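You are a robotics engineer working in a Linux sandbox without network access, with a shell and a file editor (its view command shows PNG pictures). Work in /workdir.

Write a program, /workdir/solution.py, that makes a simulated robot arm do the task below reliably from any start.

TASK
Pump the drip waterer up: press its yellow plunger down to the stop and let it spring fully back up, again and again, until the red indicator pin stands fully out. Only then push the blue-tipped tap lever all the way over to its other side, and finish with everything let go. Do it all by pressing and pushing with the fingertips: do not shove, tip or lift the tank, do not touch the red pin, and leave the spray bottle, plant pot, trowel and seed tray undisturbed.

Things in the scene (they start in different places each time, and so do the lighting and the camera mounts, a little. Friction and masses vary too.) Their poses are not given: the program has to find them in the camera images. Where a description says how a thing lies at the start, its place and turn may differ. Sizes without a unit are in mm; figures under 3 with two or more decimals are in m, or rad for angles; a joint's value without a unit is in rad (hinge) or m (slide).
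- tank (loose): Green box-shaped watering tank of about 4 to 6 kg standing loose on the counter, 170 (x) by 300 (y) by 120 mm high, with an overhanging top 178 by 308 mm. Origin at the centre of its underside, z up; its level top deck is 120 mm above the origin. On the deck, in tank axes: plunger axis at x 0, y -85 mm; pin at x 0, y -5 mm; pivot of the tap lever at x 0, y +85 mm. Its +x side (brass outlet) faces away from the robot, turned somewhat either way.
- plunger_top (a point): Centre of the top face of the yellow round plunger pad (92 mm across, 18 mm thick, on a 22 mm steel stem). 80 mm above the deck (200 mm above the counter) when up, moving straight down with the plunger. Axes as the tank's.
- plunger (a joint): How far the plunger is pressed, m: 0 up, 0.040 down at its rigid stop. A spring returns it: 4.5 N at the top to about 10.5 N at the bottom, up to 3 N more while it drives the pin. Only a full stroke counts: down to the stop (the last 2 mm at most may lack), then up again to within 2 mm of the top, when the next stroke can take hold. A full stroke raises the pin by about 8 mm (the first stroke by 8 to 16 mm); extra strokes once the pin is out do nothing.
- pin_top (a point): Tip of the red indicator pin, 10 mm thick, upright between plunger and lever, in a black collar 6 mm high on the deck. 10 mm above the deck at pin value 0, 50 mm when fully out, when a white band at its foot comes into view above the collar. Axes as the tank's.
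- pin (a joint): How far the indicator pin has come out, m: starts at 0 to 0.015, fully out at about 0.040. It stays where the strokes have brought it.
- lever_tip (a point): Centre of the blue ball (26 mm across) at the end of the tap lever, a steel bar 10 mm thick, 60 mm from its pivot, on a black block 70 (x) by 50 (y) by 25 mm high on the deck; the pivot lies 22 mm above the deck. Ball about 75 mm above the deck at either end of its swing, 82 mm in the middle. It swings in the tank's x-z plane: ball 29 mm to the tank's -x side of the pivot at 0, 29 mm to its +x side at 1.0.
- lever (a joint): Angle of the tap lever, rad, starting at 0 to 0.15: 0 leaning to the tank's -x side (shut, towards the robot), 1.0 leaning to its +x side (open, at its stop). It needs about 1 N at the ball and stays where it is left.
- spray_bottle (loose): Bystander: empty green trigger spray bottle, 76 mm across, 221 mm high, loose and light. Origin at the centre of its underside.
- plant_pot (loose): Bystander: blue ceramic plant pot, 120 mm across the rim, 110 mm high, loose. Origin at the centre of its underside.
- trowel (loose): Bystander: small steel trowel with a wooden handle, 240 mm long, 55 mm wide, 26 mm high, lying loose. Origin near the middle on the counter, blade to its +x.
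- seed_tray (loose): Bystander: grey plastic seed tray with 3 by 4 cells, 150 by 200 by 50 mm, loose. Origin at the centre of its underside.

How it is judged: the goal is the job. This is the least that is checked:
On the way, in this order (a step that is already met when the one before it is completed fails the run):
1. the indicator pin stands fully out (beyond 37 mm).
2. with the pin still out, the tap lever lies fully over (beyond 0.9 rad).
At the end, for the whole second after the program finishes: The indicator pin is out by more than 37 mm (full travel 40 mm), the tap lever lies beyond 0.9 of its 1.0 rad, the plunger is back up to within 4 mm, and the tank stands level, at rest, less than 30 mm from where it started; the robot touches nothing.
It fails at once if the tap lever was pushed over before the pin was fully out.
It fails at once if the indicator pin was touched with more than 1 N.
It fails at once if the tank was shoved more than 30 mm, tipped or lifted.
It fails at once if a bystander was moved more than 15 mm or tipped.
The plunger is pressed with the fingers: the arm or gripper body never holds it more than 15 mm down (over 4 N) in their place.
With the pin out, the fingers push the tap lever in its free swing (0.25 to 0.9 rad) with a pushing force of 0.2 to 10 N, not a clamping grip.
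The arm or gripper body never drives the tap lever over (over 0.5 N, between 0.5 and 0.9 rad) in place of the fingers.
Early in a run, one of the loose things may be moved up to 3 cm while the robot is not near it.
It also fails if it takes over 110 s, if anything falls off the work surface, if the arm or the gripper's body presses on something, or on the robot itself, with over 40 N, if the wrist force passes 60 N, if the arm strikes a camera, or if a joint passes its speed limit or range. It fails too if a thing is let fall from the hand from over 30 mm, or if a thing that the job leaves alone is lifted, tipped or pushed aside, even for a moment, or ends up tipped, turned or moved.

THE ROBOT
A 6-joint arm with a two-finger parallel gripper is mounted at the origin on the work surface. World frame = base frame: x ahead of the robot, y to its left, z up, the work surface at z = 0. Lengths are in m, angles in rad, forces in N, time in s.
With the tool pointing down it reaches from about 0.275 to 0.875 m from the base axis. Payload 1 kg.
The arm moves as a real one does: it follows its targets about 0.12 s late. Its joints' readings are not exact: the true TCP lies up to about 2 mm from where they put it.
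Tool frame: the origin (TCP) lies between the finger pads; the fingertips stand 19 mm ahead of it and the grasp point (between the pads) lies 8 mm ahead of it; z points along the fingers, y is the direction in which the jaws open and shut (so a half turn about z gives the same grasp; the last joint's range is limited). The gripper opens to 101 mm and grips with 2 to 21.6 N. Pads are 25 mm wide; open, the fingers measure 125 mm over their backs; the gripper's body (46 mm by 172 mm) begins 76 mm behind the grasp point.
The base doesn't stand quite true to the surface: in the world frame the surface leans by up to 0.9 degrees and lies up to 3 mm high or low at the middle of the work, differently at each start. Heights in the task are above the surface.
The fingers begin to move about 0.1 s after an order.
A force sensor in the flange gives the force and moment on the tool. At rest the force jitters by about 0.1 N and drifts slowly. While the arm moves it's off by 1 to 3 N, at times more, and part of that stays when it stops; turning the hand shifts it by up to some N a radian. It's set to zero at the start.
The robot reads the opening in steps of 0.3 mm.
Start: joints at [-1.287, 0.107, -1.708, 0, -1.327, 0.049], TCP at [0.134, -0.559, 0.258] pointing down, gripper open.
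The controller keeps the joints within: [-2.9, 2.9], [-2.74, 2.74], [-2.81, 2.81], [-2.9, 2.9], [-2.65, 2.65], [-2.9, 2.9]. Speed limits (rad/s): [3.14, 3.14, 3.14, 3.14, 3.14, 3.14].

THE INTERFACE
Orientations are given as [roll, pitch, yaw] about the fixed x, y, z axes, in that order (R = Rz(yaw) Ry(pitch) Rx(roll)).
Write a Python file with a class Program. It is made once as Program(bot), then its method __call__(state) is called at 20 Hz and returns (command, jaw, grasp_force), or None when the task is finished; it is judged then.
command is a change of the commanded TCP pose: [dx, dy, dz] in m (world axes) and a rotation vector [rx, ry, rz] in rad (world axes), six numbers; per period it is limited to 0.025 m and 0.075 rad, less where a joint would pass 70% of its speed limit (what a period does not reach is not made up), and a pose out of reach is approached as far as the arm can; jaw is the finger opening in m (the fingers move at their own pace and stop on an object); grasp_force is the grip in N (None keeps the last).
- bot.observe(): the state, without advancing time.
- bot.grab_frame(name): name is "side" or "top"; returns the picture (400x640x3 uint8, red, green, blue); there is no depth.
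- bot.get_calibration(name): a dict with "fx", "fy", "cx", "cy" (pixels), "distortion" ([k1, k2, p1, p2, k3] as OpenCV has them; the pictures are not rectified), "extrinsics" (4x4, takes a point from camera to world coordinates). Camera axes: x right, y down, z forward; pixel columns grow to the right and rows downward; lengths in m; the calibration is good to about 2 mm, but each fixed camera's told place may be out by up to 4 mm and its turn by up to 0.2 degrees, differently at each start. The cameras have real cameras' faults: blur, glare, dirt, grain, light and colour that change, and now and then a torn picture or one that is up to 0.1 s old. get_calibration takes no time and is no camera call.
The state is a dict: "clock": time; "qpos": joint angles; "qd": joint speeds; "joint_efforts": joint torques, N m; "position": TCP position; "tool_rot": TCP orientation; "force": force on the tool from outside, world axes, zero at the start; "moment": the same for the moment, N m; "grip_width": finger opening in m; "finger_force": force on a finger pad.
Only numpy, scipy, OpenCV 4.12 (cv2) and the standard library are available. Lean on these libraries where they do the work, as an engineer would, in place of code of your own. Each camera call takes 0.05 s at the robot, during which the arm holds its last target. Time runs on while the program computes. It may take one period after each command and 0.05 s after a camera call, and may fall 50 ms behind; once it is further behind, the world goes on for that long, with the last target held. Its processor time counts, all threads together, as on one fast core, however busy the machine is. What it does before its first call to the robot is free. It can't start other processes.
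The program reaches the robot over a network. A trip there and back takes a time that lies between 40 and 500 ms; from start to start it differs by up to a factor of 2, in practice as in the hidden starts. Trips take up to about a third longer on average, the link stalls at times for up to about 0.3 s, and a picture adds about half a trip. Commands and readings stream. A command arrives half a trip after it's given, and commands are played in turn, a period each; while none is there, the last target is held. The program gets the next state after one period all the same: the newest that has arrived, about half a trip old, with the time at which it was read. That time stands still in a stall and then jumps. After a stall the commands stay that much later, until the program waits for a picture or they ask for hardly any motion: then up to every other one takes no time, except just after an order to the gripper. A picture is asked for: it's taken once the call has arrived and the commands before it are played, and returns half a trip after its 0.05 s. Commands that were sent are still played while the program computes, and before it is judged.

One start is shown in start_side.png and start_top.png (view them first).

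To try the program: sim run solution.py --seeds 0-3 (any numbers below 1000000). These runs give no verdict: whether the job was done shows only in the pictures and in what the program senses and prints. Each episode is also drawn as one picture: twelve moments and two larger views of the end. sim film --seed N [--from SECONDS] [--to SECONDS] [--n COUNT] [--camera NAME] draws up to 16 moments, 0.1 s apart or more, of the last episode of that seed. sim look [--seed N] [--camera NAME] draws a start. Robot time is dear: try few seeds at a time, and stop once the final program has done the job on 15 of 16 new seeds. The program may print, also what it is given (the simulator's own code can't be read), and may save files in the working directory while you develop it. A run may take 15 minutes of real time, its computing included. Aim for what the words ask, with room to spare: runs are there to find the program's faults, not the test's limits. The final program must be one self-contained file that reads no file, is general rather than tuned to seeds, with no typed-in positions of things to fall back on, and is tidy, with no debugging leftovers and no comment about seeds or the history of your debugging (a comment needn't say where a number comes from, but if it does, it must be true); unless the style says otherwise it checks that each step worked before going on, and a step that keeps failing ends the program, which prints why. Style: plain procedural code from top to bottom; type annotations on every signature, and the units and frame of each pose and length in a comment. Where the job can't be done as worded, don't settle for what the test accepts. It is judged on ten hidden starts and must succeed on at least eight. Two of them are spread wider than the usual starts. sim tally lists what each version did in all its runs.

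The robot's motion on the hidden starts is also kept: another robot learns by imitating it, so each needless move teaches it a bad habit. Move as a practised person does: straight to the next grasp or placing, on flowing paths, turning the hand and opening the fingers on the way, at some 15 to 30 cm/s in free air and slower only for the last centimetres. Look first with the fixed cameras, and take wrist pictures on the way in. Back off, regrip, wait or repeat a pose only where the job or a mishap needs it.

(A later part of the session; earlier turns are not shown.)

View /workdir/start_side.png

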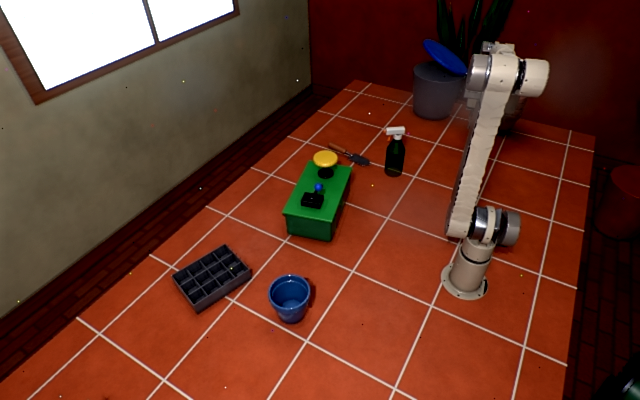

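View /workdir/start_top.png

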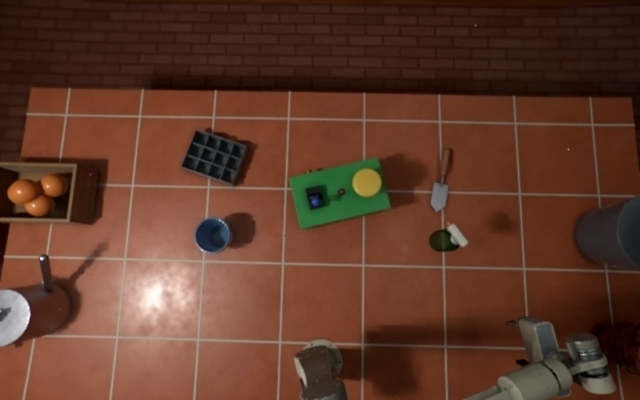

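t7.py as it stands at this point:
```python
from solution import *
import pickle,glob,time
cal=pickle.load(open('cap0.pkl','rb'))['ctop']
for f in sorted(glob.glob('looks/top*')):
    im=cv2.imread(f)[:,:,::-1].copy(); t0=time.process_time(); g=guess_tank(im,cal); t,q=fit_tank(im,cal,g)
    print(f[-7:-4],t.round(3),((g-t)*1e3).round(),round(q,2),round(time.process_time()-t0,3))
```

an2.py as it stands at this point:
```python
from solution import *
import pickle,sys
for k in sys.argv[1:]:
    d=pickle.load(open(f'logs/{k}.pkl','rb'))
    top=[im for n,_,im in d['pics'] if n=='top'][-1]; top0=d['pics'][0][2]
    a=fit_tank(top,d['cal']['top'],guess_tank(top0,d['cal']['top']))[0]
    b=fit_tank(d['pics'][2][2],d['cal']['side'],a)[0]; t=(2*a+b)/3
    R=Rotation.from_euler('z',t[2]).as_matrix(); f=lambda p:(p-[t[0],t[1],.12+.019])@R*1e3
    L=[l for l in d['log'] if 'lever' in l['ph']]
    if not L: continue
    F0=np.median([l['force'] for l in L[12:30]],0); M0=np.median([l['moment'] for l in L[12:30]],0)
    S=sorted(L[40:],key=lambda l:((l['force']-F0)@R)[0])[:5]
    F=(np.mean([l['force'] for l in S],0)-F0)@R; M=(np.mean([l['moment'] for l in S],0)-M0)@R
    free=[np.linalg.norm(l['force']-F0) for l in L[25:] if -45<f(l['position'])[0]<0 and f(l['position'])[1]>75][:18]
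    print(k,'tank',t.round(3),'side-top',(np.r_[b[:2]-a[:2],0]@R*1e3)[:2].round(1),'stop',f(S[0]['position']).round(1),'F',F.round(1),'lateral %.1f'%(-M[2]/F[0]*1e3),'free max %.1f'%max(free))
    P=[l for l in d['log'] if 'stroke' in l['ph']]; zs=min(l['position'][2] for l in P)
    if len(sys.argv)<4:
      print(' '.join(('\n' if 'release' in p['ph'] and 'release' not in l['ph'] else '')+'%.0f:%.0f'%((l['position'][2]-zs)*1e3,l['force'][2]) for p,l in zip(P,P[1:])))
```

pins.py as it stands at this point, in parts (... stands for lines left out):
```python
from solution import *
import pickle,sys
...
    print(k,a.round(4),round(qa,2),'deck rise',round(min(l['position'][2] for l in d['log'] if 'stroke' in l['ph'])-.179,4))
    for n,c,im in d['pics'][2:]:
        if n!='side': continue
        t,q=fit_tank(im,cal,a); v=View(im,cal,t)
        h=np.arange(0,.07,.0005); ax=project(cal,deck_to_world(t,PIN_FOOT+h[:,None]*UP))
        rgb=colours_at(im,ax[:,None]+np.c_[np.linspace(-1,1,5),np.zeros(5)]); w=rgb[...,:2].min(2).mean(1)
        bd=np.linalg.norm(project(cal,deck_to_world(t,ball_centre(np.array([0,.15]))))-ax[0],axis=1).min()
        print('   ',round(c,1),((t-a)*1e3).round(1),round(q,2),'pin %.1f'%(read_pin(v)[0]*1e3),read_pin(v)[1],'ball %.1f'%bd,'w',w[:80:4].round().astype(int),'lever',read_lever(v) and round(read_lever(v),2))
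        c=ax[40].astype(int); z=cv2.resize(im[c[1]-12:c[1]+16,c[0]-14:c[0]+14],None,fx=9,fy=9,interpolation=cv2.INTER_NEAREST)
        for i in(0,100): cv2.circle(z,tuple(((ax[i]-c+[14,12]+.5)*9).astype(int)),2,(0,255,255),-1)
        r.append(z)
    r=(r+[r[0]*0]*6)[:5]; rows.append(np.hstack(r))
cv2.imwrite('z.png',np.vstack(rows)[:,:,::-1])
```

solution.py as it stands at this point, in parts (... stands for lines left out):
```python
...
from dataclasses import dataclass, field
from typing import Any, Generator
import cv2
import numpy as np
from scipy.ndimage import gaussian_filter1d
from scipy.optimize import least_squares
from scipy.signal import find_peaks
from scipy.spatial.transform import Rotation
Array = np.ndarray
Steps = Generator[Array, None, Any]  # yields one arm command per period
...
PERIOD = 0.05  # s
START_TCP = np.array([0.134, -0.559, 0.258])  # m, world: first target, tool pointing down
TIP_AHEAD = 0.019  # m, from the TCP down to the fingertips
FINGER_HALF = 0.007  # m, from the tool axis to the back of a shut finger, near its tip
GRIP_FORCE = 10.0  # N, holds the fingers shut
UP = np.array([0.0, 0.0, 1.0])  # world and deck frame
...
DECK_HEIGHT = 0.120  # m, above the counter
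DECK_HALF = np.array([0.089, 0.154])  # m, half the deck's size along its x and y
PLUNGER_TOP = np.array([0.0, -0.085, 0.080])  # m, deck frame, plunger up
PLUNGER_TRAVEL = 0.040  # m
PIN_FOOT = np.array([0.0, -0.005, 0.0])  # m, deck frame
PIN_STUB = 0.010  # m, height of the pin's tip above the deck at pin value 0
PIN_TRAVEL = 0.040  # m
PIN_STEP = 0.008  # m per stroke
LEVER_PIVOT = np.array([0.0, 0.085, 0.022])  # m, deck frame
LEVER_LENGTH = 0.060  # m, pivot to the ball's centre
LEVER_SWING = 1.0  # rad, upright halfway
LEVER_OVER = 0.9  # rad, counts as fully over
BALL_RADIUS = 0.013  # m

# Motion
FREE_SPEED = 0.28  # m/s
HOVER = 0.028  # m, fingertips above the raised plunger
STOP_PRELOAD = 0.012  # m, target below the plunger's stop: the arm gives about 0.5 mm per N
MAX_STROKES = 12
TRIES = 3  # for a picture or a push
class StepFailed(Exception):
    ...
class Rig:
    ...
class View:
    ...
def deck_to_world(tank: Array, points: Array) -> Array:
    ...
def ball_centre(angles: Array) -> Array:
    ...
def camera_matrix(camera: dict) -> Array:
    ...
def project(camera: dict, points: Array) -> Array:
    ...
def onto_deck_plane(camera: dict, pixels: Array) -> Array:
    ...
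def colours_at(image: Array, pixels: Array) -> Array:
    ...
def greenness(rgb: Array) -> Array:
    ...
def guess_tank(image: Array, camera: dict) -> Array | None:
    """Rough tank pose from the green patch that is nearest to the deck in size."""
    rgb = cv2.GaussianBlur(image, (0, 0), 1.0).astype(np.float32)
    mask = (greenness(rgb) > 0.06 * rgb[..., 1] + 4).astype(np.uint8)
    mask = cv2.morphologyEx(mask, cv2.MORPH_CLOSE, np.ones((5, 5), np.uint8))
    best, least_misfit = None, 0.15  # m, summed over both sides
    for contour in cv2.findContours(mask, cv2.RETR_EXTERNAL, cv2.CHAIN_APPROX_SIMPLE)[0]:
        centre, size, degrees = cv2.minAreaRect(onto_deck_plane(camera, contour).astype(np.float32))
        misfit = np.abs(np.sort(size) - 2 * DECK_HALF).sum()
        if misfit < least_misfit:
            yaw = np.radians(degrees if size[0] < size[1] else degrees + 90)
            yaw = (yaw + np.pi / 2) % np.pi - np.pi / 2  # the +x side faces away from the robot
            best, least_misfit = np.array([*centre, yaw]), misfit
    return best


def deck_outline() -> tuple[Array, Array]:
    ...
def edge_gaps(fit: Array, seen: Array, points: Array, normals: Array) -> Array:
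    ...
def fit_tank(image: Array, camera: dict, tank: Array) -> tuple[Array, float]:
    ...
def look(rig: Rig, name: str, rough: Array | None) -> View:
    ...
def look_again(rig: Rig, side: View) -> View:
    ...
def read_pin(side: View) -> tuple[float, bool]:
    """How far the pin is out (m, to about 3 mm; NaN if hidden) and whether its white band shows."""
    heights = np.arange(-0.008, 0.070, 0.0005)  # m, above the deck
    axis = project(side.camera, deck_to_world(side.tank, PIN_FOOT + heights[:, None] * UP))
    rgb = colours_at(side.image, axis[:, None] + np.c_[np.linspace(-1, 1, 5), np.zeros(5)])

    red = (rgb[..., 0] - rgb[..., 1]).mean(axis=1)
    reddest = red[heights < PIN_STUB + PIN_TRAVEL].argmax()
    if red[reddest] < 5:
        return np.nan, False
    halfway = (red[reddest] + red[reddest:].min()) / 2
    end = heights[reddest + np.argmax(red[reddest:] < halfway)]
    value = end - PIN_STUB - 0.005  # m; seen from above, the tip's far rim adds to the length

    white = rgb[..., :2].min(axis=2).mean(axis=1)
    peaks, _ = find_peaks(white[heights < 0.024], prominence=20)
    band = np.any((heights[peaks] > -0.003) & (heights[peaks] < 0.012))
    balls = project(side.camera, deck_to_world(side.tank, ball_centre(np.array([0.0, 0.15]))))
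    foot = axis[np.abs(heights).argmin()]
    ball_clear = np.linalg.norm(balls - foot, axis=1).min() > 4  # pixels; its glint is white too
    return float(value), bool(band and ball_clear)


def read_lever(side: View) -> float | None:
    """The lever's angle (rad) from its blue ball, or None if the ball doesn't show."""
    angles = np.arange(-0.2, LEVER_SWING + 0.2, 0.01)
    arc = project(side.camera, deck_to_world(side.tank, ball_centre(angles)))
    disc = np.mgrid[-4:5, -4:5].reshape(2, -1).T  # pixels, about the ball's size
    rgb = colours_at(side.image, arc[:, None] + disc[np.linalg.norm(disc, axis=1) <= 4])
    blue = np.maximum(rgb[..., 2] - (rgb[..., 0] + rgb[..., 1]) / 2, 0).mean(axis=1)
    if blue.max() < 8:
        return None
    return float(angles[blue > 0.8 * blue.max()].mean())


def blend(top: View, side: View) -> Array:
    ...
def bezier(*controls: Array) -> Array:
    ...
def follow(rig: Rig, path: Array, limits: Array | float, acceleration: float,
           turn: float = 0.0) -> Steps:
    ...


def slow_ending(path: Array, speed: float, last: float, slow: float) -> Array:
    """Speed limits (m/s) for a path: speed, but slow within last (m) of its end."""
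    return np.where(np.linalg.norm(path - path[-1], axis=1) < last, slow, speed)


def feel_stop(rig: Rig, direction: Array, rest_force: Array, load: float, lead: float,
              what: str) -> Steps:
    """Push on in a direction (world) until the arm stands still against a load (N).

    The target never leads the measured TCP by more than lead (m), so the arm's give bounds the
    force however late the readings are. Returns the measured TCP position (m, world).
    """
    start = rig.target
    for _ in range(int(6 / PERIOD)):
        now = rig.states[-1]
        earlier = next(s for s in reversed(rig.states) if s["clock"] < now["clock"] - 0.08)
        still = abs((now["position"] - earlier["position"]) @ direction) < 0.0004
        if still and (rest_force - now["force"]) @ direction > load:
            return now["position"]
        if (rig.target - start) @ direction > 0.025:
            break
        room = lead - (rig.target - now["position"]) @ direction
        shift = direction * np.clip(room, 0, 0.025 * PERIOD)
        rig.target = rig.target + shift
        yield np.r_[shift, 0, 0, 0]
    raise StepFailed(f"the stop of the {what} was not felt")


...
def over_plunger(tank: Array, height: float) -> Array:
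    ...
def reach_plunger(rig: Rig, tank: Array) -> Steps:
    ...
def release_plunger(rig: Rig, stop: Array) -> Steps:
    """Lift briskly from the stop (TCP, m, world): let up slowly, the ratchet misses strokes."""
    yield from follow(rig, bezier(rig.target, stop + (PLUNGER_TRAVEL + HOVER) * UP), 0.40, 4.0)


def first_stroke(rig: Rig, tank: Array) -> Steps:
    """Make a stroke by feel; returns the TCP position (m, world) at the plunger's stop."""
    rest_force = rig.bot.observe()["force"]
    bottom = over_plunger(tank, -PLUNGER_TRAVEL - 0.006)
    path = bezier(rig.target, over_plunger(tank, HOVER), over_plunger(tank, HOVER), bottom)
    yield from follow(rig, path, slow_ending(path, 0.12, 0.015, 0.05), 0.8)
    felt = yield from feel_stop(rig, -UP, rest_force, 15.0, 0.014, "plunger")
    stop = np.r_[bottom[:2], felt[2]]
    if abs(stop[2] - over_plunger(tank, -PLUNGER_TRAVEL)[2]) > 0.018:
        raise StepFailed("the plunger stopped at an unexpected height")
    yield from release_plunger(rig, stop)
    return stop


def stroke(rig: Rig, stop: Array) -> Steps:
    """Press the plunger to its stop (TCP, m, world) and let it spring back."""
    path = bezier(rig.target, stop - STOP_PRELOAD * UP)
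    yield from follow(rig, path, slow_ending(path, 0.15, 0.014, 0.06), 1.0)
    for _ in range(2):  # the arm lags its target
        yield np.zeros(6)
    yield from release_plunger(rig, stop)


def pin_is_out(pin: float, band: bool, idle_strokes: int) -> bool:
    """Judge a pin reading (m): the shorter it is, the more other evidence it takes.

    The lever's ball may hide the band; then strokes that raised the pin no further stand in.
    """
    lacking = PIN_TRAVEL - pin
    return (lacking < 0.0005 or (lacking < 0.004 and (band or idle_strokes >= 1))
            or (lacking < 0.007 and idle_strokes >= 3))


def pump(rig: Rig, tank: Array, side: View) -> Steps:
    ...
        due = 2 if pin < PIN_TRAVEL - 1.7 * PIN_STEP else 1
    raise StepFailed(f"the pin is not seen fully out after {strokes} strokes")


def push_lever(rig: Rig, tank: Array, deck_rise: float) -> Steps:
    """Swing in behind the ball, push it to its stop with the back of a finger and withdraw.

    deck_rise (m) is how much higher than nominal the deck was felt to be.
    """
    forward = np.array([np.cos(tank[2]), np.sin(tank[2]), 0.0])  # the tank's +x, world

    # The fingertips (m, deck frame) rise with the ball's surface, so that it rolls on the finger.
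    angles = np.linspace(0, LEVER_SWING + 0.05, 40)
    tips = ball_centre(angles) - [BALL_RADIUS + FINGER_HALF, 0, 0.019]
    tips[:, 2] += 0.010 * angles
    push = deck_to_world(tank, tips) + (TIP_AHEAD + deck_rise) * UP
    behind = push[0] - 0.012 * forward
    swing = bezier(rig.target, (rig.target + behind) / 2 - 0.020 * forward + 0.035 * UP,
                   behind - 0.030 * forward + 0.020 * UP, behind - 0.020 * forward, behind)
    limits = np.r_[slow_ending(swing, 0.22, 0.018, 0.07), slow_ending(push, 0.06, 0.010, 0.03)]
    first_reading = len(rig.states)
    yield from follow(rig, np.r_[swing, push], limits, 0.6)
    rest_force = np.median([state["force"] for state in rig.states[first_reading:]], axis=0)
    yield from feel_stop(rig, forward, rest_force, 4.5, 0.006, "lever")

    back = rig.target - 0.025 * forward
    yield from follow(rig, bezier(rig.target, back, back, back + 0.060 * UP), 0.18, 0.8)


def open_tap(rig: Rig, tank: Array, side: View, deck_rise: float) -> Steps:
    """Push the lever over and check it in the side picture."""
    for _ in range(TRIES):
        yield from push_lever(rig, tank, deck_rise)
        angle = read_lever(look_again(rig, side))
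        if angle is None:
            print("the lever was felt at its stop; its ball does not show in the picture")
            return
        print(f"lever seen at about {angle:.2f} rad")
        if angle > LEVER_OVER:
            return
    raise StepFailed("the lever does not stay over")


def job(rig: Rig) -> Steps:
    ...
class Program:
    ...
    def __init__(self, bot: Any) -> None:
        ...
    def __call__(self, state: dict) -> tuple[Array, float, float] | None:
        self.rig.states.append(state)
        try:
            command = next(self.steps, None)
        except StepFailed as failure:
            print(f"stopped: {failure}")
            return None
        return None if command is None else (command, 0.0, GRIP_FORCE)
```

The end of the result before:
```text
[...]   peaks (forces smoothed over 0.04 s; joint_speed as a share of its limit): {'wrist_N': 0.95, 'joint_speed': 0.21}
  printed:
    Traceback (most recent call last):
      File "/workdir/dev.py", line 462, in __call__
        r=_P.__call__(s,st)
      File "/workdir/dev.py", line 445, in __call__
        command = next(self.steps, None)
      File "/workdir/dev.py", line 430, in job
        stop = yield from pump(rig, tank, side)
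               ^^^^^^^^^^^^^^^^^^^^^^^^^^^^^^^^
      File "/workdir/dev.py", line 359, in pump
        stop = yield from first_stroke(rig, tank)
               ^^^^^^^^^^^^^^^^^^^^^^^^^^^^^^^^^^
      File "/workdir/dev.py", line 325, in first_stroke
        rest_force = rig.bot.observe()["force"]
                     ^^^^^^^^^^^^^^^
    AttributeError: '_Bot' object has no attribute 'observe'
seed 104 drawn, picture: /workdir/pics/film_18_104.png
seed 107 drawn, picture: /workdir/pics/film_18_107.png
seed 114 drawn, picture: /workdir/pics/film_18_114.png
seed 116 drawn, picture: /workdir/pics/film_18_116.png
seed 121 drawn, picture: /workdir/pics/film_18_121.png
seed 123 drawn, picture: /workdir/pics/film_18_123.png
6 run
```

```bash
cd /workdir; sed -i 's/^    def get_calibration(s,n).*/&\n    def observe(s): return s.b.observe()/' wrap.txt; python3 - <<'E'
s=open('solution.py').read()
a=s.index("    mask = (greenness"); b=s.index("        centre, size")
s=s[:a]+'''    contours = []
    for level in (0.02, 0.06, 0.15):  # glare and haze pale the green
        mask = (greenness(rgb) > level * rgb[..., 1] + 3).astype(np.uint8)
        mask = cv2.morphologyEx(mask, cv2.MORPH_OPEN, np.ones((3, 3), np.uint8))
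        mask = cv2.morphologyEx(mask, cv2.MORPH_CLOSE, np.ones((5, 5), np.uint8))
        contours += cv2.findContours(mask, cv2.RETR_EXTERNAL, cv2.CHAIN_APPROX_SIMPLE)[0]
    best, least_misfit = None, 0.15  # m, summed over both sides
    for contour in contours:
'''+s[b:]
open('solution.py','w').write(s)
E
python3 t7.py | awk '{printf "%s;  ", $0} NR%2==0{print ""}'; cat solution.py wrap.txt > dev.py; sim run dev.py --seeds 104,107,114,116,121,123 | grep -v drawn
```

```text
100 [ 0.635  0.018 -0.489] [ 0. -2. 16.] 0.91 0.042;  101 [ 0.581  0.04  -0.243] [1. 0. 8.] 0.97 0.039;  
102 [ 0.54   0.035 -0.149] [-0. -2.  7.] 0.96 0.027;  103 [ 0.468 -0.157 -0.342] [-1. -2. -5.] 0.93 0.042;  
104 [ 0.68   0.14  -0.025] [-2. -0.  2.] 0.99 0.041;  105 [0.548 0.134 0.149] [4. 0. 4.] 1.0 0.039;  
106 [ 0.585 -0.003 -0.161] [-1.  1.  9.] 0.94 0.048;  107 [ 0.515 -0.062 -0.621] [ 2. -2. -1.] 0.97 0.047;  
108 [ 0.582 -0.034 -0.018] [-2.  1. -2.] 0.93 0.044;  109 [ 0.629  0.153 -0.236] [-2. -0.  7.] 0.99 0.045;  
110 [0.645 0.097 0.013] [-2.  2.  4.] 1.0 0.048;  111 [ 0.451  0.116 -0.22 ] [-1.  2.  6.] 0.94 0.048;  
112 [ 0.544  0.089 -0.296] [ 0. -3. -2.] 0.97 0.058;  113 [ 0.638 -0.035 -0.083] [-1. -0. -2.] 0.98 0.059;  
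114 [ 0.472 -0.177  0.149] [-1. -0.  7.] 0.88 0.045;  115 [0.504 0.055 0.302] [-2. -2. -5.] 0.97 0.046;  
116 [0.505 0.205 0.802] [-1. -1.  9.] 0.87 0.039;  117 [ 0.631 -0.181 -0.068] [-2. -5. -5.] 0.94 0.041;  
118 [ 0.658 -0.011 -0.275] [-1. -2.  2.] 0.97 0.04;  119 [0.594 0.148 0.134] [ 1. -1.  7.] 1.0 0.052;  
120 [ 0.566 -0.013  0.134] [-1.  0.  4.] 0.91 0.026;  121 [ 0.455 -0.077  0.056] [ 2. -2. -6.] 0.97 0.026;  
122 [ 0.689 -0.064 -0.349] [-3.  0.  2.] 0.94 0.029;  123 [ 0.606  0.012 -0.029] [-2. -2.  8.] 0.92 0.025;  
124 [0.659 0.031 0.461] [-3. -1.  8.] 0.93 0.027;  125 [ 0.602  0.08  -0.06 ] [-2.  1.  1.] 0.93 0.026;  
126 [ 0.55  -0.101 -0.443] [ 2. -0. -2.] 0.94 0.022;  127 [ 0.462 -0.131  0.193] [-3.  0. -4.] 0.92 0.032;  
128 [ 0.566 -0.154 -0.125] [  0.  -1. -10.] 0.94 0.036;  129 [ 0.537 -0.152  0.14 ] [1. 1. 2.] 0.93 0.033;  
seed 104: ran (19.04 s)
  peaks (forces smoothed over 0.04 s; joint_speed as a share of its limit): {'wrist_N': 21.32, 'joint_speed': 0.21}
  printed:
    the pictures disagree on the tank's place: looking again
    after 3 strokes: pin about 28 mm out, band seen: False
    after 4 strokes: pin about 36 mm out, band seen: False
    after 5 strokes: pin about 42 mm out, band seen: True
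    lever seen at about 0.93 rad
    done: the pin is out and the tap is open
    log 398197
seed 107: ran (16.53 s)
  peaks (forces smoothed over 0.04 s; joint_speed as a share of its limit): {'wrist_N': 27.45, 'joint_speed': 0.33}
  printed:
    after 4 strokes: pin about 32 mm out, band seen: False
    after 5 strokes: pin about 40 mm out, band seen: True
    lever seen at about 0.99 rad
    done: the pin is out and the tap is open
    log 365330
seed 114: ran (14.49 s)
  peaks (forces smoothed over 0.04 s; joint_speed as a share of its limit): {'wrist_N': 26.14, 'joint_speed': 0.22}
  printed:
    after 3 strokes: pin about 44 mm out, band seen: False
    lever seen at about 0.97 rad
    done: the pin is out and the tap is open
    log 383449
seed 116: ran (14.39 s)
  peaks (forces smoothed over 0.04 s; joint_speed as a share of its limit): {'wrist_N': 23.82, 'joint_speed': 0.22}
  printed:
    after 3 strokes: pin about 40 mm out, band seen: True
    lever seen at about 0.99 rad
    done: the pin is out and the tap is open
    log 387753
seed 121: ran (16.47 s)
  peaks (forces smoothed over 0.04 s; joint_speed as a share of its limit): {'wrist_N': 27.43, 'joint_speed': 0.22}
  printed:
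    after 4 strokes: pin about 38 mm out, band seen: False
    after 5 strokes: pin about 37 mm out, band seen: False
    lever seen at about 1.05 rad
    done: the pin is out and the tap is open
    log 370935
seed 123: ran (17.93 s)
  peaks (forces smoothed over 0.04 s; joint_speed as a share of its limit): {'wrist_N': 23.04, 'joint_speed': 0.21}
  printed:
    after 4 strokes: pin about 30 mm out, band seen: False
    after 5 strokes: pin about 37 mm out, band seen: True
    lever seen at about 1.06 rad
    done: the pin is out and the tap is open
    log 380818
6 run
```

```bash
cd /workdir; sed -i "s/'w',w\[:80:4\].round().astype(int),//" pins.py; K="398197 365330 383449 387753 370935 380818"; python3 pins.py $K; python3 an2.py $K;  python3 an2.py 365330 380818; python3 an2.py 398197
```

View /workdir/z.png

```text
398197 [0.6601 0.128  0.0007] 0.99 deck rise -0.0004
    4.3 [-3.   5.3 -1.9] 0.63 pin 9.5 False ball 11.9 lever 0.13
    4.6 [-3.7  6.2  0.3] 0.63 pin 7.0 False ball 11.9 lever 0.08
    9.7 [-3.6  4.6  1.9] 0.61 pin 27.5 False ball 11.8 lever 0.1
    11.2 [-3.  13.1 -2.8] 0.72 pin 39.5 False ball 12.2 lever 0.1
    12.8 [-3.6 13.1 -5.3] 0.74 pin 48.5 False ball 12.2 lever 0.08
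    17.7 [-2.7  4.  -0.5] 0.62 pin 41.5 True ball 11.9 lever 0.93
365330 [ 0.4994 -0.0848 -0.6074] 0.97 deck rise 0.0015
    3.5 [-1.2 11.1  6.9] 0.87 pin 6.0 False ball 19.9 lever 0.07
    9.2 [-1.3 11.1  6.6] 0.87 pin 32.0 False ball 19.9 lever 0.07
    10.8 [-1.4 11.   4.7] 0.86 pin 40.5 True ball 19.9 lever 0.07
    15.2 [-1.2 11.1  5.4] 0.86 pin 39.5 True ball 19.9 lever 0.99
383449 [ 0.458  -0.1748  0.1884] 0.87 deck rise 0.0014
    3.5 [-1.8 12.6 -4.4] 0.83 pin nan False ball 1.4 lever 0.1
    8.4 [-1.4 10.6 -4.6] 0.78 pin 42.5 False ball 1.4 lever 0.1
    13.1 [-1.8 12.4 -3.2] 0.85 pin 46.5 False ball 1.3 lever 0.97
387753 [0.4871 0.1956 0.7877] 0.85 deck rise 0.0037
    4.3 [ 4.6 -3.1  6.9] 0.88 pin 13.0 False ball 12.5 lever 0.05
    8.9 [ 4.5 -3.1  6.8] 0.88 pin 40.0 True ball 12.5 lever 0.05
    13.0 [ 4.6 -3.1  4.1] 0.79 pin 40.0 True ball 12.4 lever 0.99
370935 [ 0.4634 -0.0935  0.0574] 0.97 deck rise 0.0001
    3.4 [ 9.4  3.9 -0.5] 0.83 pin 4.0 False ball 2.9 lever 0.14
    9.2 [ 9.3  3.7 -2.4] 0.86 pin 37.5 False ball 2.9 lever 0.14
    10.7 [9.3 4.1 1. ] 0.88 pin 37.0 False ball 2.8 lever 0.14
    15.1 [ 9.5  4.  -2.9] 0.78 pin 38.5 False ball 2.9 lever 1.04
380818 [ 0.6029  0.0065 -0.001 ] 0.97 deck rise 0.0022
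    4.2 [ -2.7 -10.9  -9.4] 0.72 pin 3.0 False ball 8.5 lever 0.15
    10.4 [ -2.7 -11.1  -8.7] 0.7 pin 30.0 False ball 8.4 lever 0.16
    12.1 [ -3.  -10.9 -10.7] 0.72 pin 37.0 True ball 8.5 lever 0.15
    16.5 [-2.6 -5.6 -8.9] 0.69 pin 41.0 True ball 8.6 lever 1.01
398197 tank [ 0.659  0.129 -0.001] side-top [-2.8  6.7] stop [15.6 84.9 62.5] F [-7.8 -0.7  1. ] lateral -2.8 free max 3.9
365330 tank [ 0.499 -0.081 -0.605] side-top [-7.3  8.5] stop [ 9.7 84.7 66.2] F [-9.4 -0.   6.5] lateral 1.4 free max 3.9
383449 tank [ 0.457 -0.171  0.187] side-top [ 0.6 12.7] stop [ 9.7 84.8 65.9] F [-9.4  0.4  7.1] lateral 1.6 free max 3.8
387753 tank [0.489 0.195 0.79 ] side-top [ 1.  -5.4] stop [ 7.7 84.9 68.8] F [-8.1  0.5  6.1] lateral -0.0 free max 3.1
370935 tank [ 0.466 -0.092  0.057] side-top [9.6 3.3] stop [10.2 84.7 64.5] F [-8.9  0.2  6.8] lateral 2.0 free max 3.3
380818 tank [ 0.602  0.003 -0.004] side-top [ -2.7 -10.9] stop [ 8.  85.3 67.3] F [-7.9  0.2  5.3] lateral -0.8 free max 2.7
365330 tank [ 0.499 -0.081 -0.605] side-top [-7.3  8.5] stop [ 9.7 84.7 66.2] F [-9.4 -0.   6.5] lateral 1.4 free max 3.9
67:0 67:0 67:-0 67:1 66:0 66:1 65:1 63:1 58:1 53:0 46:0 39:3 35:4 31:7 26:9 21:9 15:9 11:10 9:11 7:10 4:11 2:11 0:13 0:18 0:16 0:17 0:18 0:19 0:22 0:24 0:21 
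0:10 5:3 18:2 35:3 50:1 60:2 64:1 65:1 62:1 56:1 49:-0 41:-0 36:5 32:8 24:8 17:9 10:9 5:10 3:12 0:27 0:22 0:24 0:25 0:25 0:23 
0:12 4:4 10:2 26:2 47:1 57:2 64:1 64:1 60:0 55:1 48:1 40:1 35:4 30:6 22:8 15:8 9:8 5:9 2:11 0:26 0:19 0:24 0:25 0:26 0:23 
0:12 3:4 15:2 26:2 45:1 58:2 64:1 65:2 60:1 55:1 48:0 43:0 35:5 30:6 22:9 16:9 10:10 6:11 2:11 0:18 0:18 0:24 0:25 0:26 0:23 
0:12 65:0 63:-1 64:-1 65:0 65:0 65:0 64:0 62:1 58:1 50:1 41:-0 35:4 30:6 23:8 16:9 10:10 7:10 4:11 1:12 0:22 0:21 0:23 0:24 0:23
380818 tank [ 0.602  0.003 -0.004] side-top [ -2.7 -10.9] stop [ 8.  85.3 67.3] F [-7.9  0.2  5.3] lateral -0.8 free max 2.7
66:-0 67:-0 67:-0 66:-0 66:-0 66:0 66:-0 65:0 63:1 60:1 53:-0 48:-0 44:0 38:3 35:5 31:7 26:8 22:8 16:8 12:9 9:10 7:11 5:11 4:11 1:11 0:12 0:14 0:14 0:14 0:14 0:14 0:16 0:17 0:19 0:20 0:21 0:21 0:21 
0:21 0:18 0:9 4:3 17:1 34:2 52:0 63:2 66:1 66:1 59:0 55:1 46:0 41:-1 33:5 30:6 23:8 16:9 10:10 6:10 3:11 0:12 0:17 0:18 0:20 
0:20 0:19 0:8 3:5 16:1 33:1 47:-0 57:2 65:1 65:1 58:-0 52:0 48:-0 38:3 33:5 29:7 25:8 16:10 10:11 5:11 3:11 1:12 0:18 0:20 0:20 
0:20 0:19 0:9 6:3 16:2 30:2 51:2 57:2 65:2 64:0 58:0 53:0 45:-0 39:3 33:5 29:7 22:7 16:7 7:8 4:10 2:11 0:11 0:14 0:19 0:20 
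0:20 62:-1 63:-1 64:0 65:-0 65:-0 65:-1 65:-1 65:0 65:1 62:1 59:1 48:0 37:3 31:6 29:7 19:9 14:9 9:10 5:11 3:11 0:23 0:18 0:18 0:19
398197 tank [ 0.659  0.129 -0.001] side-top [-2.8  6.7] stop [15.6 84.9 62.5] F [-7.8 -0.7  1. ] lateral -2.8 free max 3.9
68:-0 68:-0 68:-0 68:0 68:-0 68:0 68:0 67:1 63:1 56:0 48:-0 42:-1 36:3 33:6 29:8 24:8 19:9 15:10 12:10 10:10 8:10 6:10 4:10 2:11 1:11 1:11 1:11 1:11 0:12 0:15 0:16 0:17 0:18 0:19 0:19 0:19 0:18 
0:11 3:5 13:2 30:1 47:2 60:2 66:2 67:1 62:1 55:-1 47:-0 40:-1 36:5 30:8 27:8 17:10 11:11 7:10 4:11 2:11 0:13 0:14 0:18 0:19 0:17 
0:9 2:6 9:3 30:2 46:1 59:1 64:2 66:2 61:1 54:1 47:1 39:3 34:5 30:7 23:8 19:8 9:8 5:9 3:11 1:12 0:14 0:16 0:19 0:19 0:18 
0:10 65:0 62:-1 62:-1 63:-0 65:0 65:0 63:0 61:1 56:1 49:1 41:-0 37:5 31:6 25:9 18:9 13:10 8:10 5:11 3:11 0:12 0:21 0:17 0:17 0:16 
0:11 65:0 63:-1 63:-1 64:-0 65:0 65:0 64:-0 62:1 59:1 52:2 43:0 35:4 30:6 24:8 19:10 13:10 8:10 5:10 3:11 0:11 0:20 0:17 0:17 0:16
```

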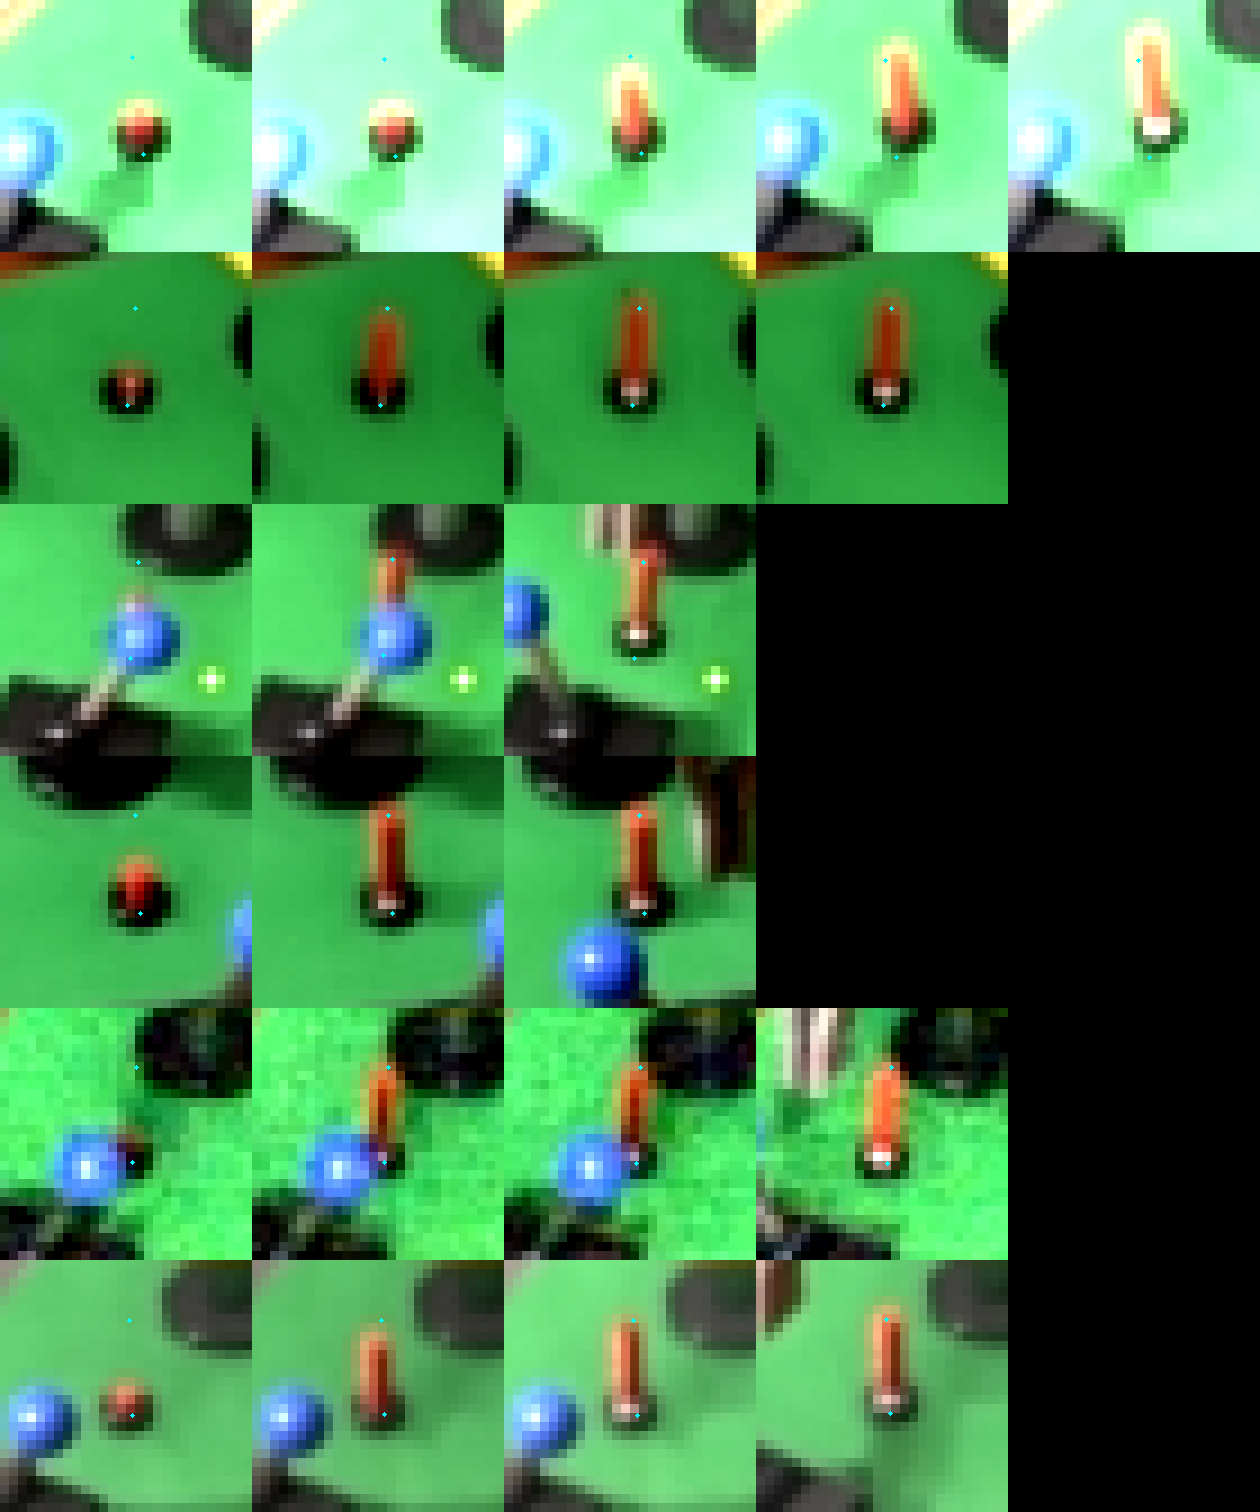

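```bash
cd /workdir; cat > t8.py <<'E'
from solution import *
import pickle,glob
def prom(v):
    h=np.arange(-.010,.028,.0005); ax=project(v.camera,deck_to_world(v.tank,PIN_FOOT+h[:,None]*UP))
    rgb=colours_at(v.image,ax[:,None]+np.c_[np.linspace(-1,1,5),np.zeros(5)]); w=rgb[...,:2].min(2).mean(1)
    p,i=find_peaks(w,prominence=3); return [(round(h[a]*1e3),round(b)) for a,b in zip(p,i['prominences'])]
for f in sorted(glob.glob('logs/*'))+['exp0.pkl','exp1.pkl','exp2.pkl','exp3.pkl','exp4.pkl']:
    d=pickle.load(open(f,'rb')); cal=d['cal']['side']; P=[p[-1] for p in d['pics'] if p[0]=='side']
    t=fit_tank(P[1],cal,fit_tank(P[0],cal,guess_tank(d['pics'][0][-1],d['cal']['top']))[0])[0]
    print(f[-10:-4],*['| %.0f %s'%(read_pin(View(im,cal,t))[0]*1e3,prom(View(im,cal,t))) for im in P[2:8]])
E
python3 t8.py
sed 's/for _ in range(2):  # the arm lags/for _ in range(6):  # the arm lags/; s/^        if pin_is_out.*/        raise StepFailed("test")\n&/' solution.py > v1.py; sim run v1.py --seeds 107,123 | grep -v drawn
```

```text
359131 | 39 [(7, 99)]
362127 | 41 [(9, 51)] | 41 [(9, 90)] | 39 [(9, 90)]
365236 | 36 [(-8, 5)] | 43 [(-8, 4), (8, 54)] | 44 [(-8, 5), (8, 58)]
365330 | 32 [(2, 13)] | 41 [(8, 80)] | 40 [(8, 103)]
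368344 | 23 [(-1, 7)] | 39 [(8, 120)]
370935 | 38 [(4, 37)] | 37 [(4, 46)] | 38 [(3, 85)]
372436 | 40 [(4, 22)] | 41 [(4, 44)] | 39 [(4, 30)]
380818 | 30 [] | 37 [(4, 58)] | 38 [(4, 66)]
383449 | 44 [(13, 25)] | 47 [(13, 80)]
387753 | 40 [(5, 96)] | 40 [(5, 100)]
398197 | 6 [(5, 3), (24, 16)] | 27 [] | 35 [] | 43 [(8, 82)] | 42 [(8, 111)]
exp0 | 16 [] | 17 [] | 23 [] | 24 [(9, 5)] | 33 [(-2, 3)] | 34 []
exp1 | 15 [(0, 5)] | 15 [(0, 4)] | 15 [(0, 4)] | 15 [(0, 5)] | 15 [(0, 4)] | 15 [(0, 4)]
exp2 | 15 [(0, 4)] | 16 [(0, 5)] | 22 [(0, 4)] | 28 [] | 28 [(0, 3)] | 39 [(6, 145)]
exp3 | 16 [(0, 4)] | 22 [(0, 5)] | 29 [(0, 3)] | 39 [(6, 142)] | 39 [(6, 143)] | 40 [(6, 142)]
exp4 | 16 [(0, 4)] | 16 [(0, 4)] | 22 [(0, 4)] | 23 [(0, 4)] | 27 [(0, 3)] | 28 [(0, 4)]
seed 107: ran (11.17 s)
  peaks (forces smoothed over 0.04 s; joint_speed as a share of its limit): {'wrist_N': 28.19, 'joint_speed': 0.33}
  printed:
    after 4 strokes: pin about 32 mm out, band seen: False
    stopped: test
seed 123: ran (12.41 s)
  peaks (forces smoothed over 0.04 s; joint_speed as a share of its limit): {'wrist_N': 23.04, 'joint_speed': 0.21}
  printed:
    after 4 strokes: pin about 30 mm out, band seen: False
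    stopped: test
2 run
```

```bash
cd /workdir; sed 's/^        if pin_is_out.*/        raise StepFailed("test")\n&/' solution.py > v0.py
sed 's/^    yield from follow(rig, bezier(rig.target, stop + (PLUNGER.*/&\n    for _ in range(7): yield np.zeros(6)/' v0.py > v2.py; sim run v2.py --seeds 107 | grep -v drawn
sed 's/slow_ending(path, 0.15, 0.014, 0.06), 1.0)/0.15, 1.0)/' v0.py > v3.py; sim run v3.py --seeds 107 | grep -v drawn
```

```text
seed 107: ran (11.97 s)
  peaks (forces smoothed over 0.04 s; joint_speed as a share of its limit): {'wrist_N': 25.67, 'joint_speed': 0.33}
  printed:
    after 4 strokes: pin about 40 mm out, band seen: True
    stopped: test
1 run
seed 107: ran (10.26 s)
  peaks (forces smoothed over 0.04 s; joint_speed as a share of its limit): {'wrist_N': 27.2, 'joint_speed': 0.33}
  printed:
    after 4 strokes: pin about 41 mm out, band seen: True
    stopped: test
1 run
```

```bash
cd /workdir; sim run v3.py --seeds 4,123 | grep -v drawn; sim run v2.py --seeds 4,123 | grep -v drawn
```

```text
seed 4: ran (9.84 s)
  peaks (forces smoothed over 0.04 s; joint_speed as a share of its limit): {'wrist_N': 29.48, 'joint_speed': 0.25}
  printed:
    after 3 strokes: pin about 34 mm out, band seen: False
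    stopped: test
seed 123: ran (11.51 s)
  peaks (forces smoothed over 0.04 s; joint_speed as a share of its limit): {'wrist_N': 23.04, 'joint_speed': 0.21}
  printed:
    after 4 strokes: pin about 37 mm out, band seen: True
    stopped: test
2 run
seed 4: ran (11.12 s)
  peaks (forces smoothed over 0.04 s; joint_speed as a share of its limit): {'wrist_N': 29.48, 'joint_speed': 0.25}
  printed:
    after 3 strokes: pin about 34 mm out, band seen: False
    stopped: test
seed 123: ran (13.2 s)
  peaks (forces smoothed over 0.04 s; joint_speed as a share of its limit): {'wrist_N': 23.04, 'joint_speed': 0.21}
  printed:
    after 4 strokes: pin about 37 mm out, band seen: True
    stopped: test
2 run
```

```bash
cd /workdir; python3 - <<'E'
s=open('solution.py').read()
def rep(a,b):
    global s
    assert s.count(a)==1,a
    s=s.replace(a,b)
rep("LEVER_OVER = 0.9  # rad, counts as fully over\n","LEVER_SEEN_OVER = 0.85  # rad, least reading of a lever at its stop: a picture is good to about 0.1\n")
rep("(m, to about 3 mm; NaN if hidden)","(m, to about 5 mm; NaN if hidden)")
rep("heights = np.arange(-0.008, 0.070","heights = np.arange(-0.010, 0.070")
rep("white[heights < 0.024], prominence=20","white[heights < 0.028], prominence=20")
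rep("(heights[peaks] > -0.003) & (heights[peaks] < 0.012)","(heights[peaks] > 0.0) & (heights[peaks] < 0.015)")
rep('''def feel_stop(rig: Rig, direction: Array, rest_force: Array, load: float, lead: float,
              what: str) -> Steps:''','''def hold(seconds: float) -> Steps:
    """Keep the target where it is."""
    for _ in range(round(seconds / PERIOD)):
        yield np.zeros(6)


def feel_stop(rig: Rig, direction: Array, rest_force: Array, load: float, lead: float) -> Steps:''')
rep("Returns the measured TCP position (m, world).\n","Returns the measured TCP position (m, world), or None\n    if no stop is met within 25 mm or 6 s.\n")
rep('''    raise StepFailed(f"the stop of the {what} was not felt")''','''    return None''')
rep('''0.40, 4.0)
''','''0.40, 4.0)
    yield from hold(0.15)  # the ratchet takes hold at the top
''')
rep('''15.0, 0.014, "plunger")
    stop = np.r_[bottom[:2], felt[2]]
    if abs(stop[2] - over_plunger(tank, -PLUNGER_TRAVEL)[2]) > 0.018:
        raise StepFailed("the plunger stopped at an unexpected height")
''','''load=15.0, lead=0.014)
    if felt is None or abs(felt[2] - over_plunger(tank, -PLUNGER_TRAVEL)[2]) > 0.018:
        raise StepFailed("the plunger's stop was not felt where it should be")
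    stop = np.r_[bottom[:2], felt[2]]
''')
rep('''    path = bezier(rig.target, stop - STOP_PRELOAD * UP)
    yield from follow(rig, path, slow_ending(path, 0.15, 0.014, 0.06), 1.0)
    for _ in range(2):  # the arm lags its target
        yield np.zeros(6)
''','''    yield from follow(rig, bezier(rig.target, stop - STOP_PRELOAD * UP), 0.15, 1.0)
    yield from hold(0.10)  # the arm lags its target
''')
a=s.index('    """Judge a pin reading'); b=s.index("def pump(")
s=s[:a]+'''    """Judge a pin reading (m), which alone is too coarse to tell the last step from the one before.

    The white band settles it; where the ball hides that, strokes that raise the pin no further do.
    """
    lacking = PIN_TRAVEL - pin
    return ((band and lacking < 0.006) or (idle_strokes >= 1 and lacking < 0.004)
            or (idle_strokes >= 3 and lacking < 0.008))


'''+s[b:]
rep("deck_rise (m) is how much higher than nominal the deck was felt to be.\n","deck_rise (m) is how much higher than nominal the deck was felt to be.\n    Returns whether the stop was felt.\n")
rep('''    yield from feel_stop(rig, forward, rest_force, 4.5, 0.006, "lever")''','''    felt = yield from feel_stop(rig, forward, rest_force, load=4.5, lead=0.006)''')
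rep('''0.18, 0.8)
''','''0.18, 0.8)
    return felt is not None
''')
a=s.index('        yield from push_lever('); b=s.index('    raise StepFailed("the lever does')
s=s[:a]+'''        felt = yield from push_lever(rig, tank, deck_rise)
        angle = read_lever(look_again(rig, side))
        print(f"lever: stop felt: {felt}, seen at about {angle:.2f} rad")
        if felt and (np.isnan(angle) or angle > LEVER_SEEN_OVER):
            return
'''+s[b:]
rep('"the lever does not stay over"','f"the lever is not at its stop after {TRIES} pushes"')
rep('Push the lever over and check it in the side picture.','Push the lever over; check it by feel and, if its ball shows, in the side picture.')
rep("-> float | None:\n    \"\"\"The lever's angle (rad) from its blue ball, or None if","-> float:\n    \"\"\"The lever's angle (rad) from its blue ball; NaN if")
rep("    if blue.max() < 8:\n        return None","    if blue.max() < 8:\n        return np.nan")
open('solution.py','w').write(s)
E
sed -n '225,420p' solution.py; sim run solution.py --seeds 200-207 | grep -v drawn
```

```text
    ball_clear = np.linalg.norm(balls - foot, axis=1).min() > 4  # pixels; its glint is white too
    return float(value), bool(band and ball_clear)


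def read_lever(side: View) -> float:
    """The lever's angle (rad) from its blue ball; NaN if the ball doesn't show."""
    angles = np.arange(-0.2, LEVER_SWING + 0.2, 0.01)
    arc = project(side.camera, deck_to_world(side.tank, ball_centre(angles)))
    disc = np.mgrid[-4:5, -4:5].reshape(2, -1).T  # pixels, about the ball's size
    rgb = colours_at(side.image, arc[:, None] + disc[np.linalg.norm(disc, axis=1) <= 4])
    blue = np.maximum(rgb[..., 2] - (rgb[..., 0] + rgb[..., 1]) / 2, 0).mean(axis=1)
    if blue.max() < 8:
        return np.nan
    return float(angles[blue > 0.8 * blue.max()].mean())


def blend(top: View, side: View) -> Array:
    """Tank pose from both cameras; the top one counts double, as height errors hardly shift it."""
    return (2 * top.tank + side.tank) / 3


# ---------------------------------------------------------------- motion

def bezier(*controls: Array) -> Array:
    """Points along the Bezier curve of the control points, in their frame."""
    share = np.linspace(0, 1, 80)[:, None, None]
    points = np.array(controls)[None]
    while points.shape[1] > 1:
        points = (1 - share) * points[:, :-1] + share * points[:, 1:]
    return points[:, 0]


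def follow(rig: Rig, path: Array, limits: Array | float, acceleration: float,
           turn: float = 0.0) -> Steps:
    """Move the TCP along a path (m, world) that starts at its target, from rest to rest.

    The speed limits (m/s) hold for all points or for each; the acceleration is in m/s^2.
    On the way the hand turns about the vertical by turn (rad).
    """
    gaps = np.linalg.norm(np.diff(path, axis=0), axis=1)
    along = np.r_[0, np.cumsum(gaps)]
    limits = np.broadcast_to(limits, along.shape).copy()
    limits[[0, -1]] = 0
    speeds = np.sqrt(np.min(limits ** 2 + 2 * acceleration * np.abs(along - along[:, None]), axis=1))
    times = np.r_[0, np.cumsum(2 * gaps / (speeds[:-1] + speeds[1:]))]
    ticks = np.linspace(0, times[-1], int(np.ceil(times[-1] / PERIOD)) + 1)
    done = np.interp(ticks, times, along)
    for before, now in zip(done, done[1:]):
        point = np.array([np.interp(now, along, column) for column in path.T])
        shift, rig.target = point - rig.target, point
        yield np.r_[shift, turn * (now - before) / along[-1] * UP]


def slow_ending(path: Array, speed: float, last: float, slow: float) -> Array:
    """Speed limits (m/s) for a path: speed, but slow within last (m) of its end."""
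    return np.where(np.linalg.norm(path - path[-1], axis=1) < last, slow, speed)


def hold(seconds: float) -> Steps:
    """Keep the target where it is."""
    for _ in range(round(seconds / PERIOD)):
        yield np.zeros(6)


def feel_stop(rig: Rig, direction: Array, rest_force: Array, load: float, lead: float) -> Steps:
    """Push on in a direction (world) until the arm stands still against a load (N).

    The target never leads the measured TCP by more than lead (m), so the arm's give bounds the
    force however late the readings are. Returns the measured TCP position (m, world), or None
    if no stop is met within 25 mm or 6 s.
    """
    start = rig.target
    for _ in range(int(6 / PERIOD)):
        now = rig.states[-1]
        earlier = next(s for s in reversed(rig.states) if s["clock"] < now["clock"] - 0.08)
        still = abs((now["position"] - earlier["position"]) @ direction) < 0.0004
        if still and (rest_force - now["force"]) @ direction > load:
            return now["position"]
        if (rig.target - start) @ direction > 0.025:
            break
        room = lead - (rig.target - now["position"]) @ direction
        shift = direction * np.clip(room, 0, 0.025 * PERIOD)
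        rig.target = rig.target + shift
        yield np.r_[shift, 0, 0, 0]
    return None


# ---------------------------------------------------------------- the job

def over_plunger(tank: Array, height: float) -> Array:
    """TCP position (m, world) with the fingertips this high (m) above the raised plunger."""
    return deck_to_world(tank, PLUNGER_TOP + (height + TIP_AHEAD) * UP)


def reach_plunger(rig: Rig, tank: Array) -> Steps:
    """Arc over the bystanders to above the plunger, turning the fingers' backs to the tank's x."""
    start, goal = rig.target, over_plunger(tank, HOVER)
    path = bezier(start, start + 0.10 * (goal - start) + 0.10 * UP,
                  goal + 0.05 * (start - goal) + 0.12 * UP, goal)
    turn = tank[2] - np.pi / 2 - rig.states[-1]["tool_rot"][2]
    yield from follow(rig, path, FREE_SPEED, 0.6, turn)


def release_plunger(rig: Rig, stop: Array) -> Steps:
    """Lift briskly from the stop (TCP, m, world): let up slowly, the ratchet misses strokes."""
    yield from follow(rig, bezier(rig.target, stop + (PLUNGER_TRAVEL + HOVER) * UP), 0.40, 4.0)
    yield from hold(0.15)  # the ratchet takes hold at the top


def first_stroke(rig: Rig, tank: Array) -> Steps:
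    """Make a stroke by feel; returns the TCP position (m, world) at the plunger's stop."""
    rest_force = rig.bot.observe()["force"]
    bottom = over_plunger(tank, -PLUNGER_TRAVEL - 0.006)
    path = bezier(rig.target, over_plunger(tank, HOVER), over_plunger(tank, HOVER), bottom)
    yield from follow(rig, path, slow_ending(path, 0.12, 0.015, 0.05), 0.8)
    felt = yield from feel_stop(rig, -UP, rest_force, load=15.0, lead=0.014)
    if felt is None or abs(felt[2] - over_plunger(tank, -PLUNGER_TRAVEL)[2]) > 0.018:
        raise StepFailed("the plunger's stop was not felt where it should be")
    stop = np.r_[bottom[:2], felt[2]]
    yield from release_plunger(rig, stop)
    return stop


def stroke(rig: Rig, stop: Array) -> Steps:
    """Press the plunger to its stop (TCP, m, world) and let it spring back."""
    yield from follow(rig, bezier(rig.target, stop - STOP_PRELOAD * UP), 0.15, 1.0)
    yield from hold(0.10)  # the arm lags its target
    yield from release_plunger(rig, stop)


def pin_is_out(pin: float, band: bool, idle_strokes: int) -> bool:
    """Judge a pin reading (m), which alone is too coarse to tell the last step from the one before.

    The white band settles it; where the ball hides that, strokes that raise the pin no further do.
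    """
    lacking = PIN_TRAVEL - pin
    return ((band and lacking < 0.006) or (idle_strokes >= 1 and lacking < 0.004)
            or (idle_strokes >= 3 and lacking < 0.008))


def pump(rig: Rig, tank: Array, side: View) -> Steps:
    """Pump until the pin is seen fully out; returns the TCP position (m, world) at the stop."""
    pin, _ = read_pin(side)
    stop = yield from first_stroke(rig, tank)
    strokes, idle_strokes = 1, 0
    due = 3 if pin < PIN_STEP - 0.001 else 2  # further strokes before the next look
    while strokes + due <= MAX_STROKES:
        for _ in range(due):
            yield from stroke(rig, stop)
        strokes += due
        before = pin
        pin, band = read_pin(look_again(rig, side))
        idle_strokes = idle_strokes + due if abs(pin - before) < 0.002 else 0
        print(f"after {strokes} strokes: pin about {pin * 1000:.0f} mm out, band seen: {band}")
        if pin_is_out(pin, band, idle_strokes):
            return stop
        due = 2 if pin < PIN_TRAVEL - 1.7 * PIN_STEP else 1
    raise StepFailed(f"the pin is not seen fully out after {strokes} strokes")


def push_lever(rig: Rig, tank: Array, deck_rise: float) -> Steps:
    """Swing in behind the ball, push it to its stop with the back of a finger and withdraw.

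    deck_rise (m) is how much higher than nominal the deck was felt to be.
    Returns whether the stop was felt.
    """
    forward = np.array([np.cos(tank[2]), np.sin(tank[2]), 0.0])  # the tank's +x, world

    # The fingertips (m, deck frame) rise with the ball's surface, so that it rolls on the finger.
    angles = np.linspace(0, LEVER_SWING + 0.05, 40)
    tips = ball_centre(angles) - [BALL_RADIUS + FINGER_HALF, 0, 0.019]
    tips[:, 2] += 0.010 * angles
    push = deck_to_world(tank, tips) + (TIP_AHEAD + deck_rise) * UP
    behind = push[0] - 0.012 * forward
    swing = bezier(rig.target, (rig.target + behind) / 2 - 0.020 * forward + 0.035 * UP,
                   behind - 0.030 * forward + 0.020 * UP, behind - 0.020 * forward, behind)
    limits = np.r_[slow_ending(swing, 0.22, 0.018, 0.07), slow_ending(push, 0.06, 0.010, 0.03)]
    first_reading = len(rig.states)
    yield from follow(rig, np.r_[swing, push], limits, 0.6)
    rest_force = np.median([state["force"] for state in rig.states[first_reading:]], axis=0)
    felt = yield from feel_stop(rig, forward, rest_force, load=4.5, lead=0.006)

    back = rig.target - 0.025 * forward
    yield from follow(rig, bezier(rig.target, back, back, back + 0.060 * UP), 0.18, 0.8)
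    return felt is not None


def open_tap(rig: Rig, tank: Array, side: View, deck_rise: float) -> Steps:
    """Push the lever over; check it by feel and, if its ball shows, in the side picture."""
    for _ in range(TRIES):
        felt = yield from push_lever(rig, tank, deck_rise)
        angle = read_lever(look_again(rig, side))
        print(f"lever: stop felt: {felt}, seen at about {angle:.2f} rad")
        if felt and (np.isnan(angle) or angle > LEVER_SEEN_OVER):
            return
    raise StepFailed(f"the lever is not at its stop after {TRIES} pushes")
seed 200: ran (17.13 s)
  peaks (forces smoothed over 0.04 s; joint_speed as a share of its limit): {'wrist_N': 22.28, 'joint_speed': 0.27}
  printed:
    after 3 strokes: pin about 32 mm out, band seen: False
    after 4 strokes: pin about 39 mm out, band seen: True
    lever: stop felt: True, seen at about 0.97 rad
    done: the pin is out and the tap is open
seed 201: ran (16.75 s)
  peaks (forces smoothed over 0.04 s; joint_speed as a share of its limit): {'wrist_N': 21.15, 'joint_speed': 0.24}
  printed:
    after 4 strokes: pin about 39 mm out, band seen: True
    lever: stop felt: True, seen at about 0.99 rad
    done: the pin is out and the tap is open
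seed 202: ran (15.32 s)
  peaks (forces smoothed over 0.04 s; joint_speed as a share of its limit): {'wrist_N': 25.13, 'joint_speed': 0.21}
  printed:
    after 3 strokes: pin about 41 mm out, band seen: True
    lever: stop felt: True, seen at about 0.96 rad
    done: the pin is out and the tap is open
seed 203: ran (16.51 s)
  peaks (forces smoothed over 0.04 s; joint_speed as a share of its limit): {'wrist_N': 27.47, 'joint_speed': 0.24}
  printed:
    the pictures disagree on the tank's place: looking again
    after 3 strokes: pin about 33 mm out, band seen: False
    after 4 strokes: pin about 42 mm out, band seen: True
    lever: stop felt: True, seen at about 0.97 rad
    done: the pin is out and the tap is open
seed 204: ran (15.12 s)
  peaks (forces smoothed over 0.04 s; joint_speed as a share of its limit): {'wrist_N': 24.2, 'joint_speed': 0.27}
  printed:
    after 3 strokes: pin about 41 mm out, band seen: True
    lever: stop felt: True, seen at about 1.02 rad
    done: the pin is out and the tap is open
seed 205: ran (19.4 s)
  peaks (forces smoothed over 0.04 s; joint_speed as a share of its limit): {'wrist_N': 24.29, 'joint_speed': 0.25}
  printed:
    after 3 strokes: pin about 29 mm out, band seen: False
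    after 4 strokes: pin about 29 mm out, band seen: False
    after 5 strokes: pin about 38 mm out, band seen: False
    after 6 strokes: pin about 37 mm out, band seen: False
    lever: stop felt: True, seen at about 1.04 rad
    done: the pin is out and the tap is open
seed 206: ran (15.79 s)
  peaks (forces smoothed over 0.04 s; joint_speed as a share of its limit): {'wrist_N': 21.13, 'joint_speed': 0.2}
  printed:
    after 3 strokes: pin about 41 mm out, band seen: True
    lever: stop felt: True, seen at about 0.96 rad
    done: the pin is out and the tap is open
seed 207: ran (15.77 s)
  peaks (forces smoothed over 0.04 s; joint_speed as a share of its limit): {'wrist_N': 25.93, 'joint_speed': 0.23}
  printed:
    after 4 strokes: pin about 38 mm out, band seen: True
    lever: stop felt: True, seen at about 1.00 rad
    done: the pin is out and the tap is open
8 run
```

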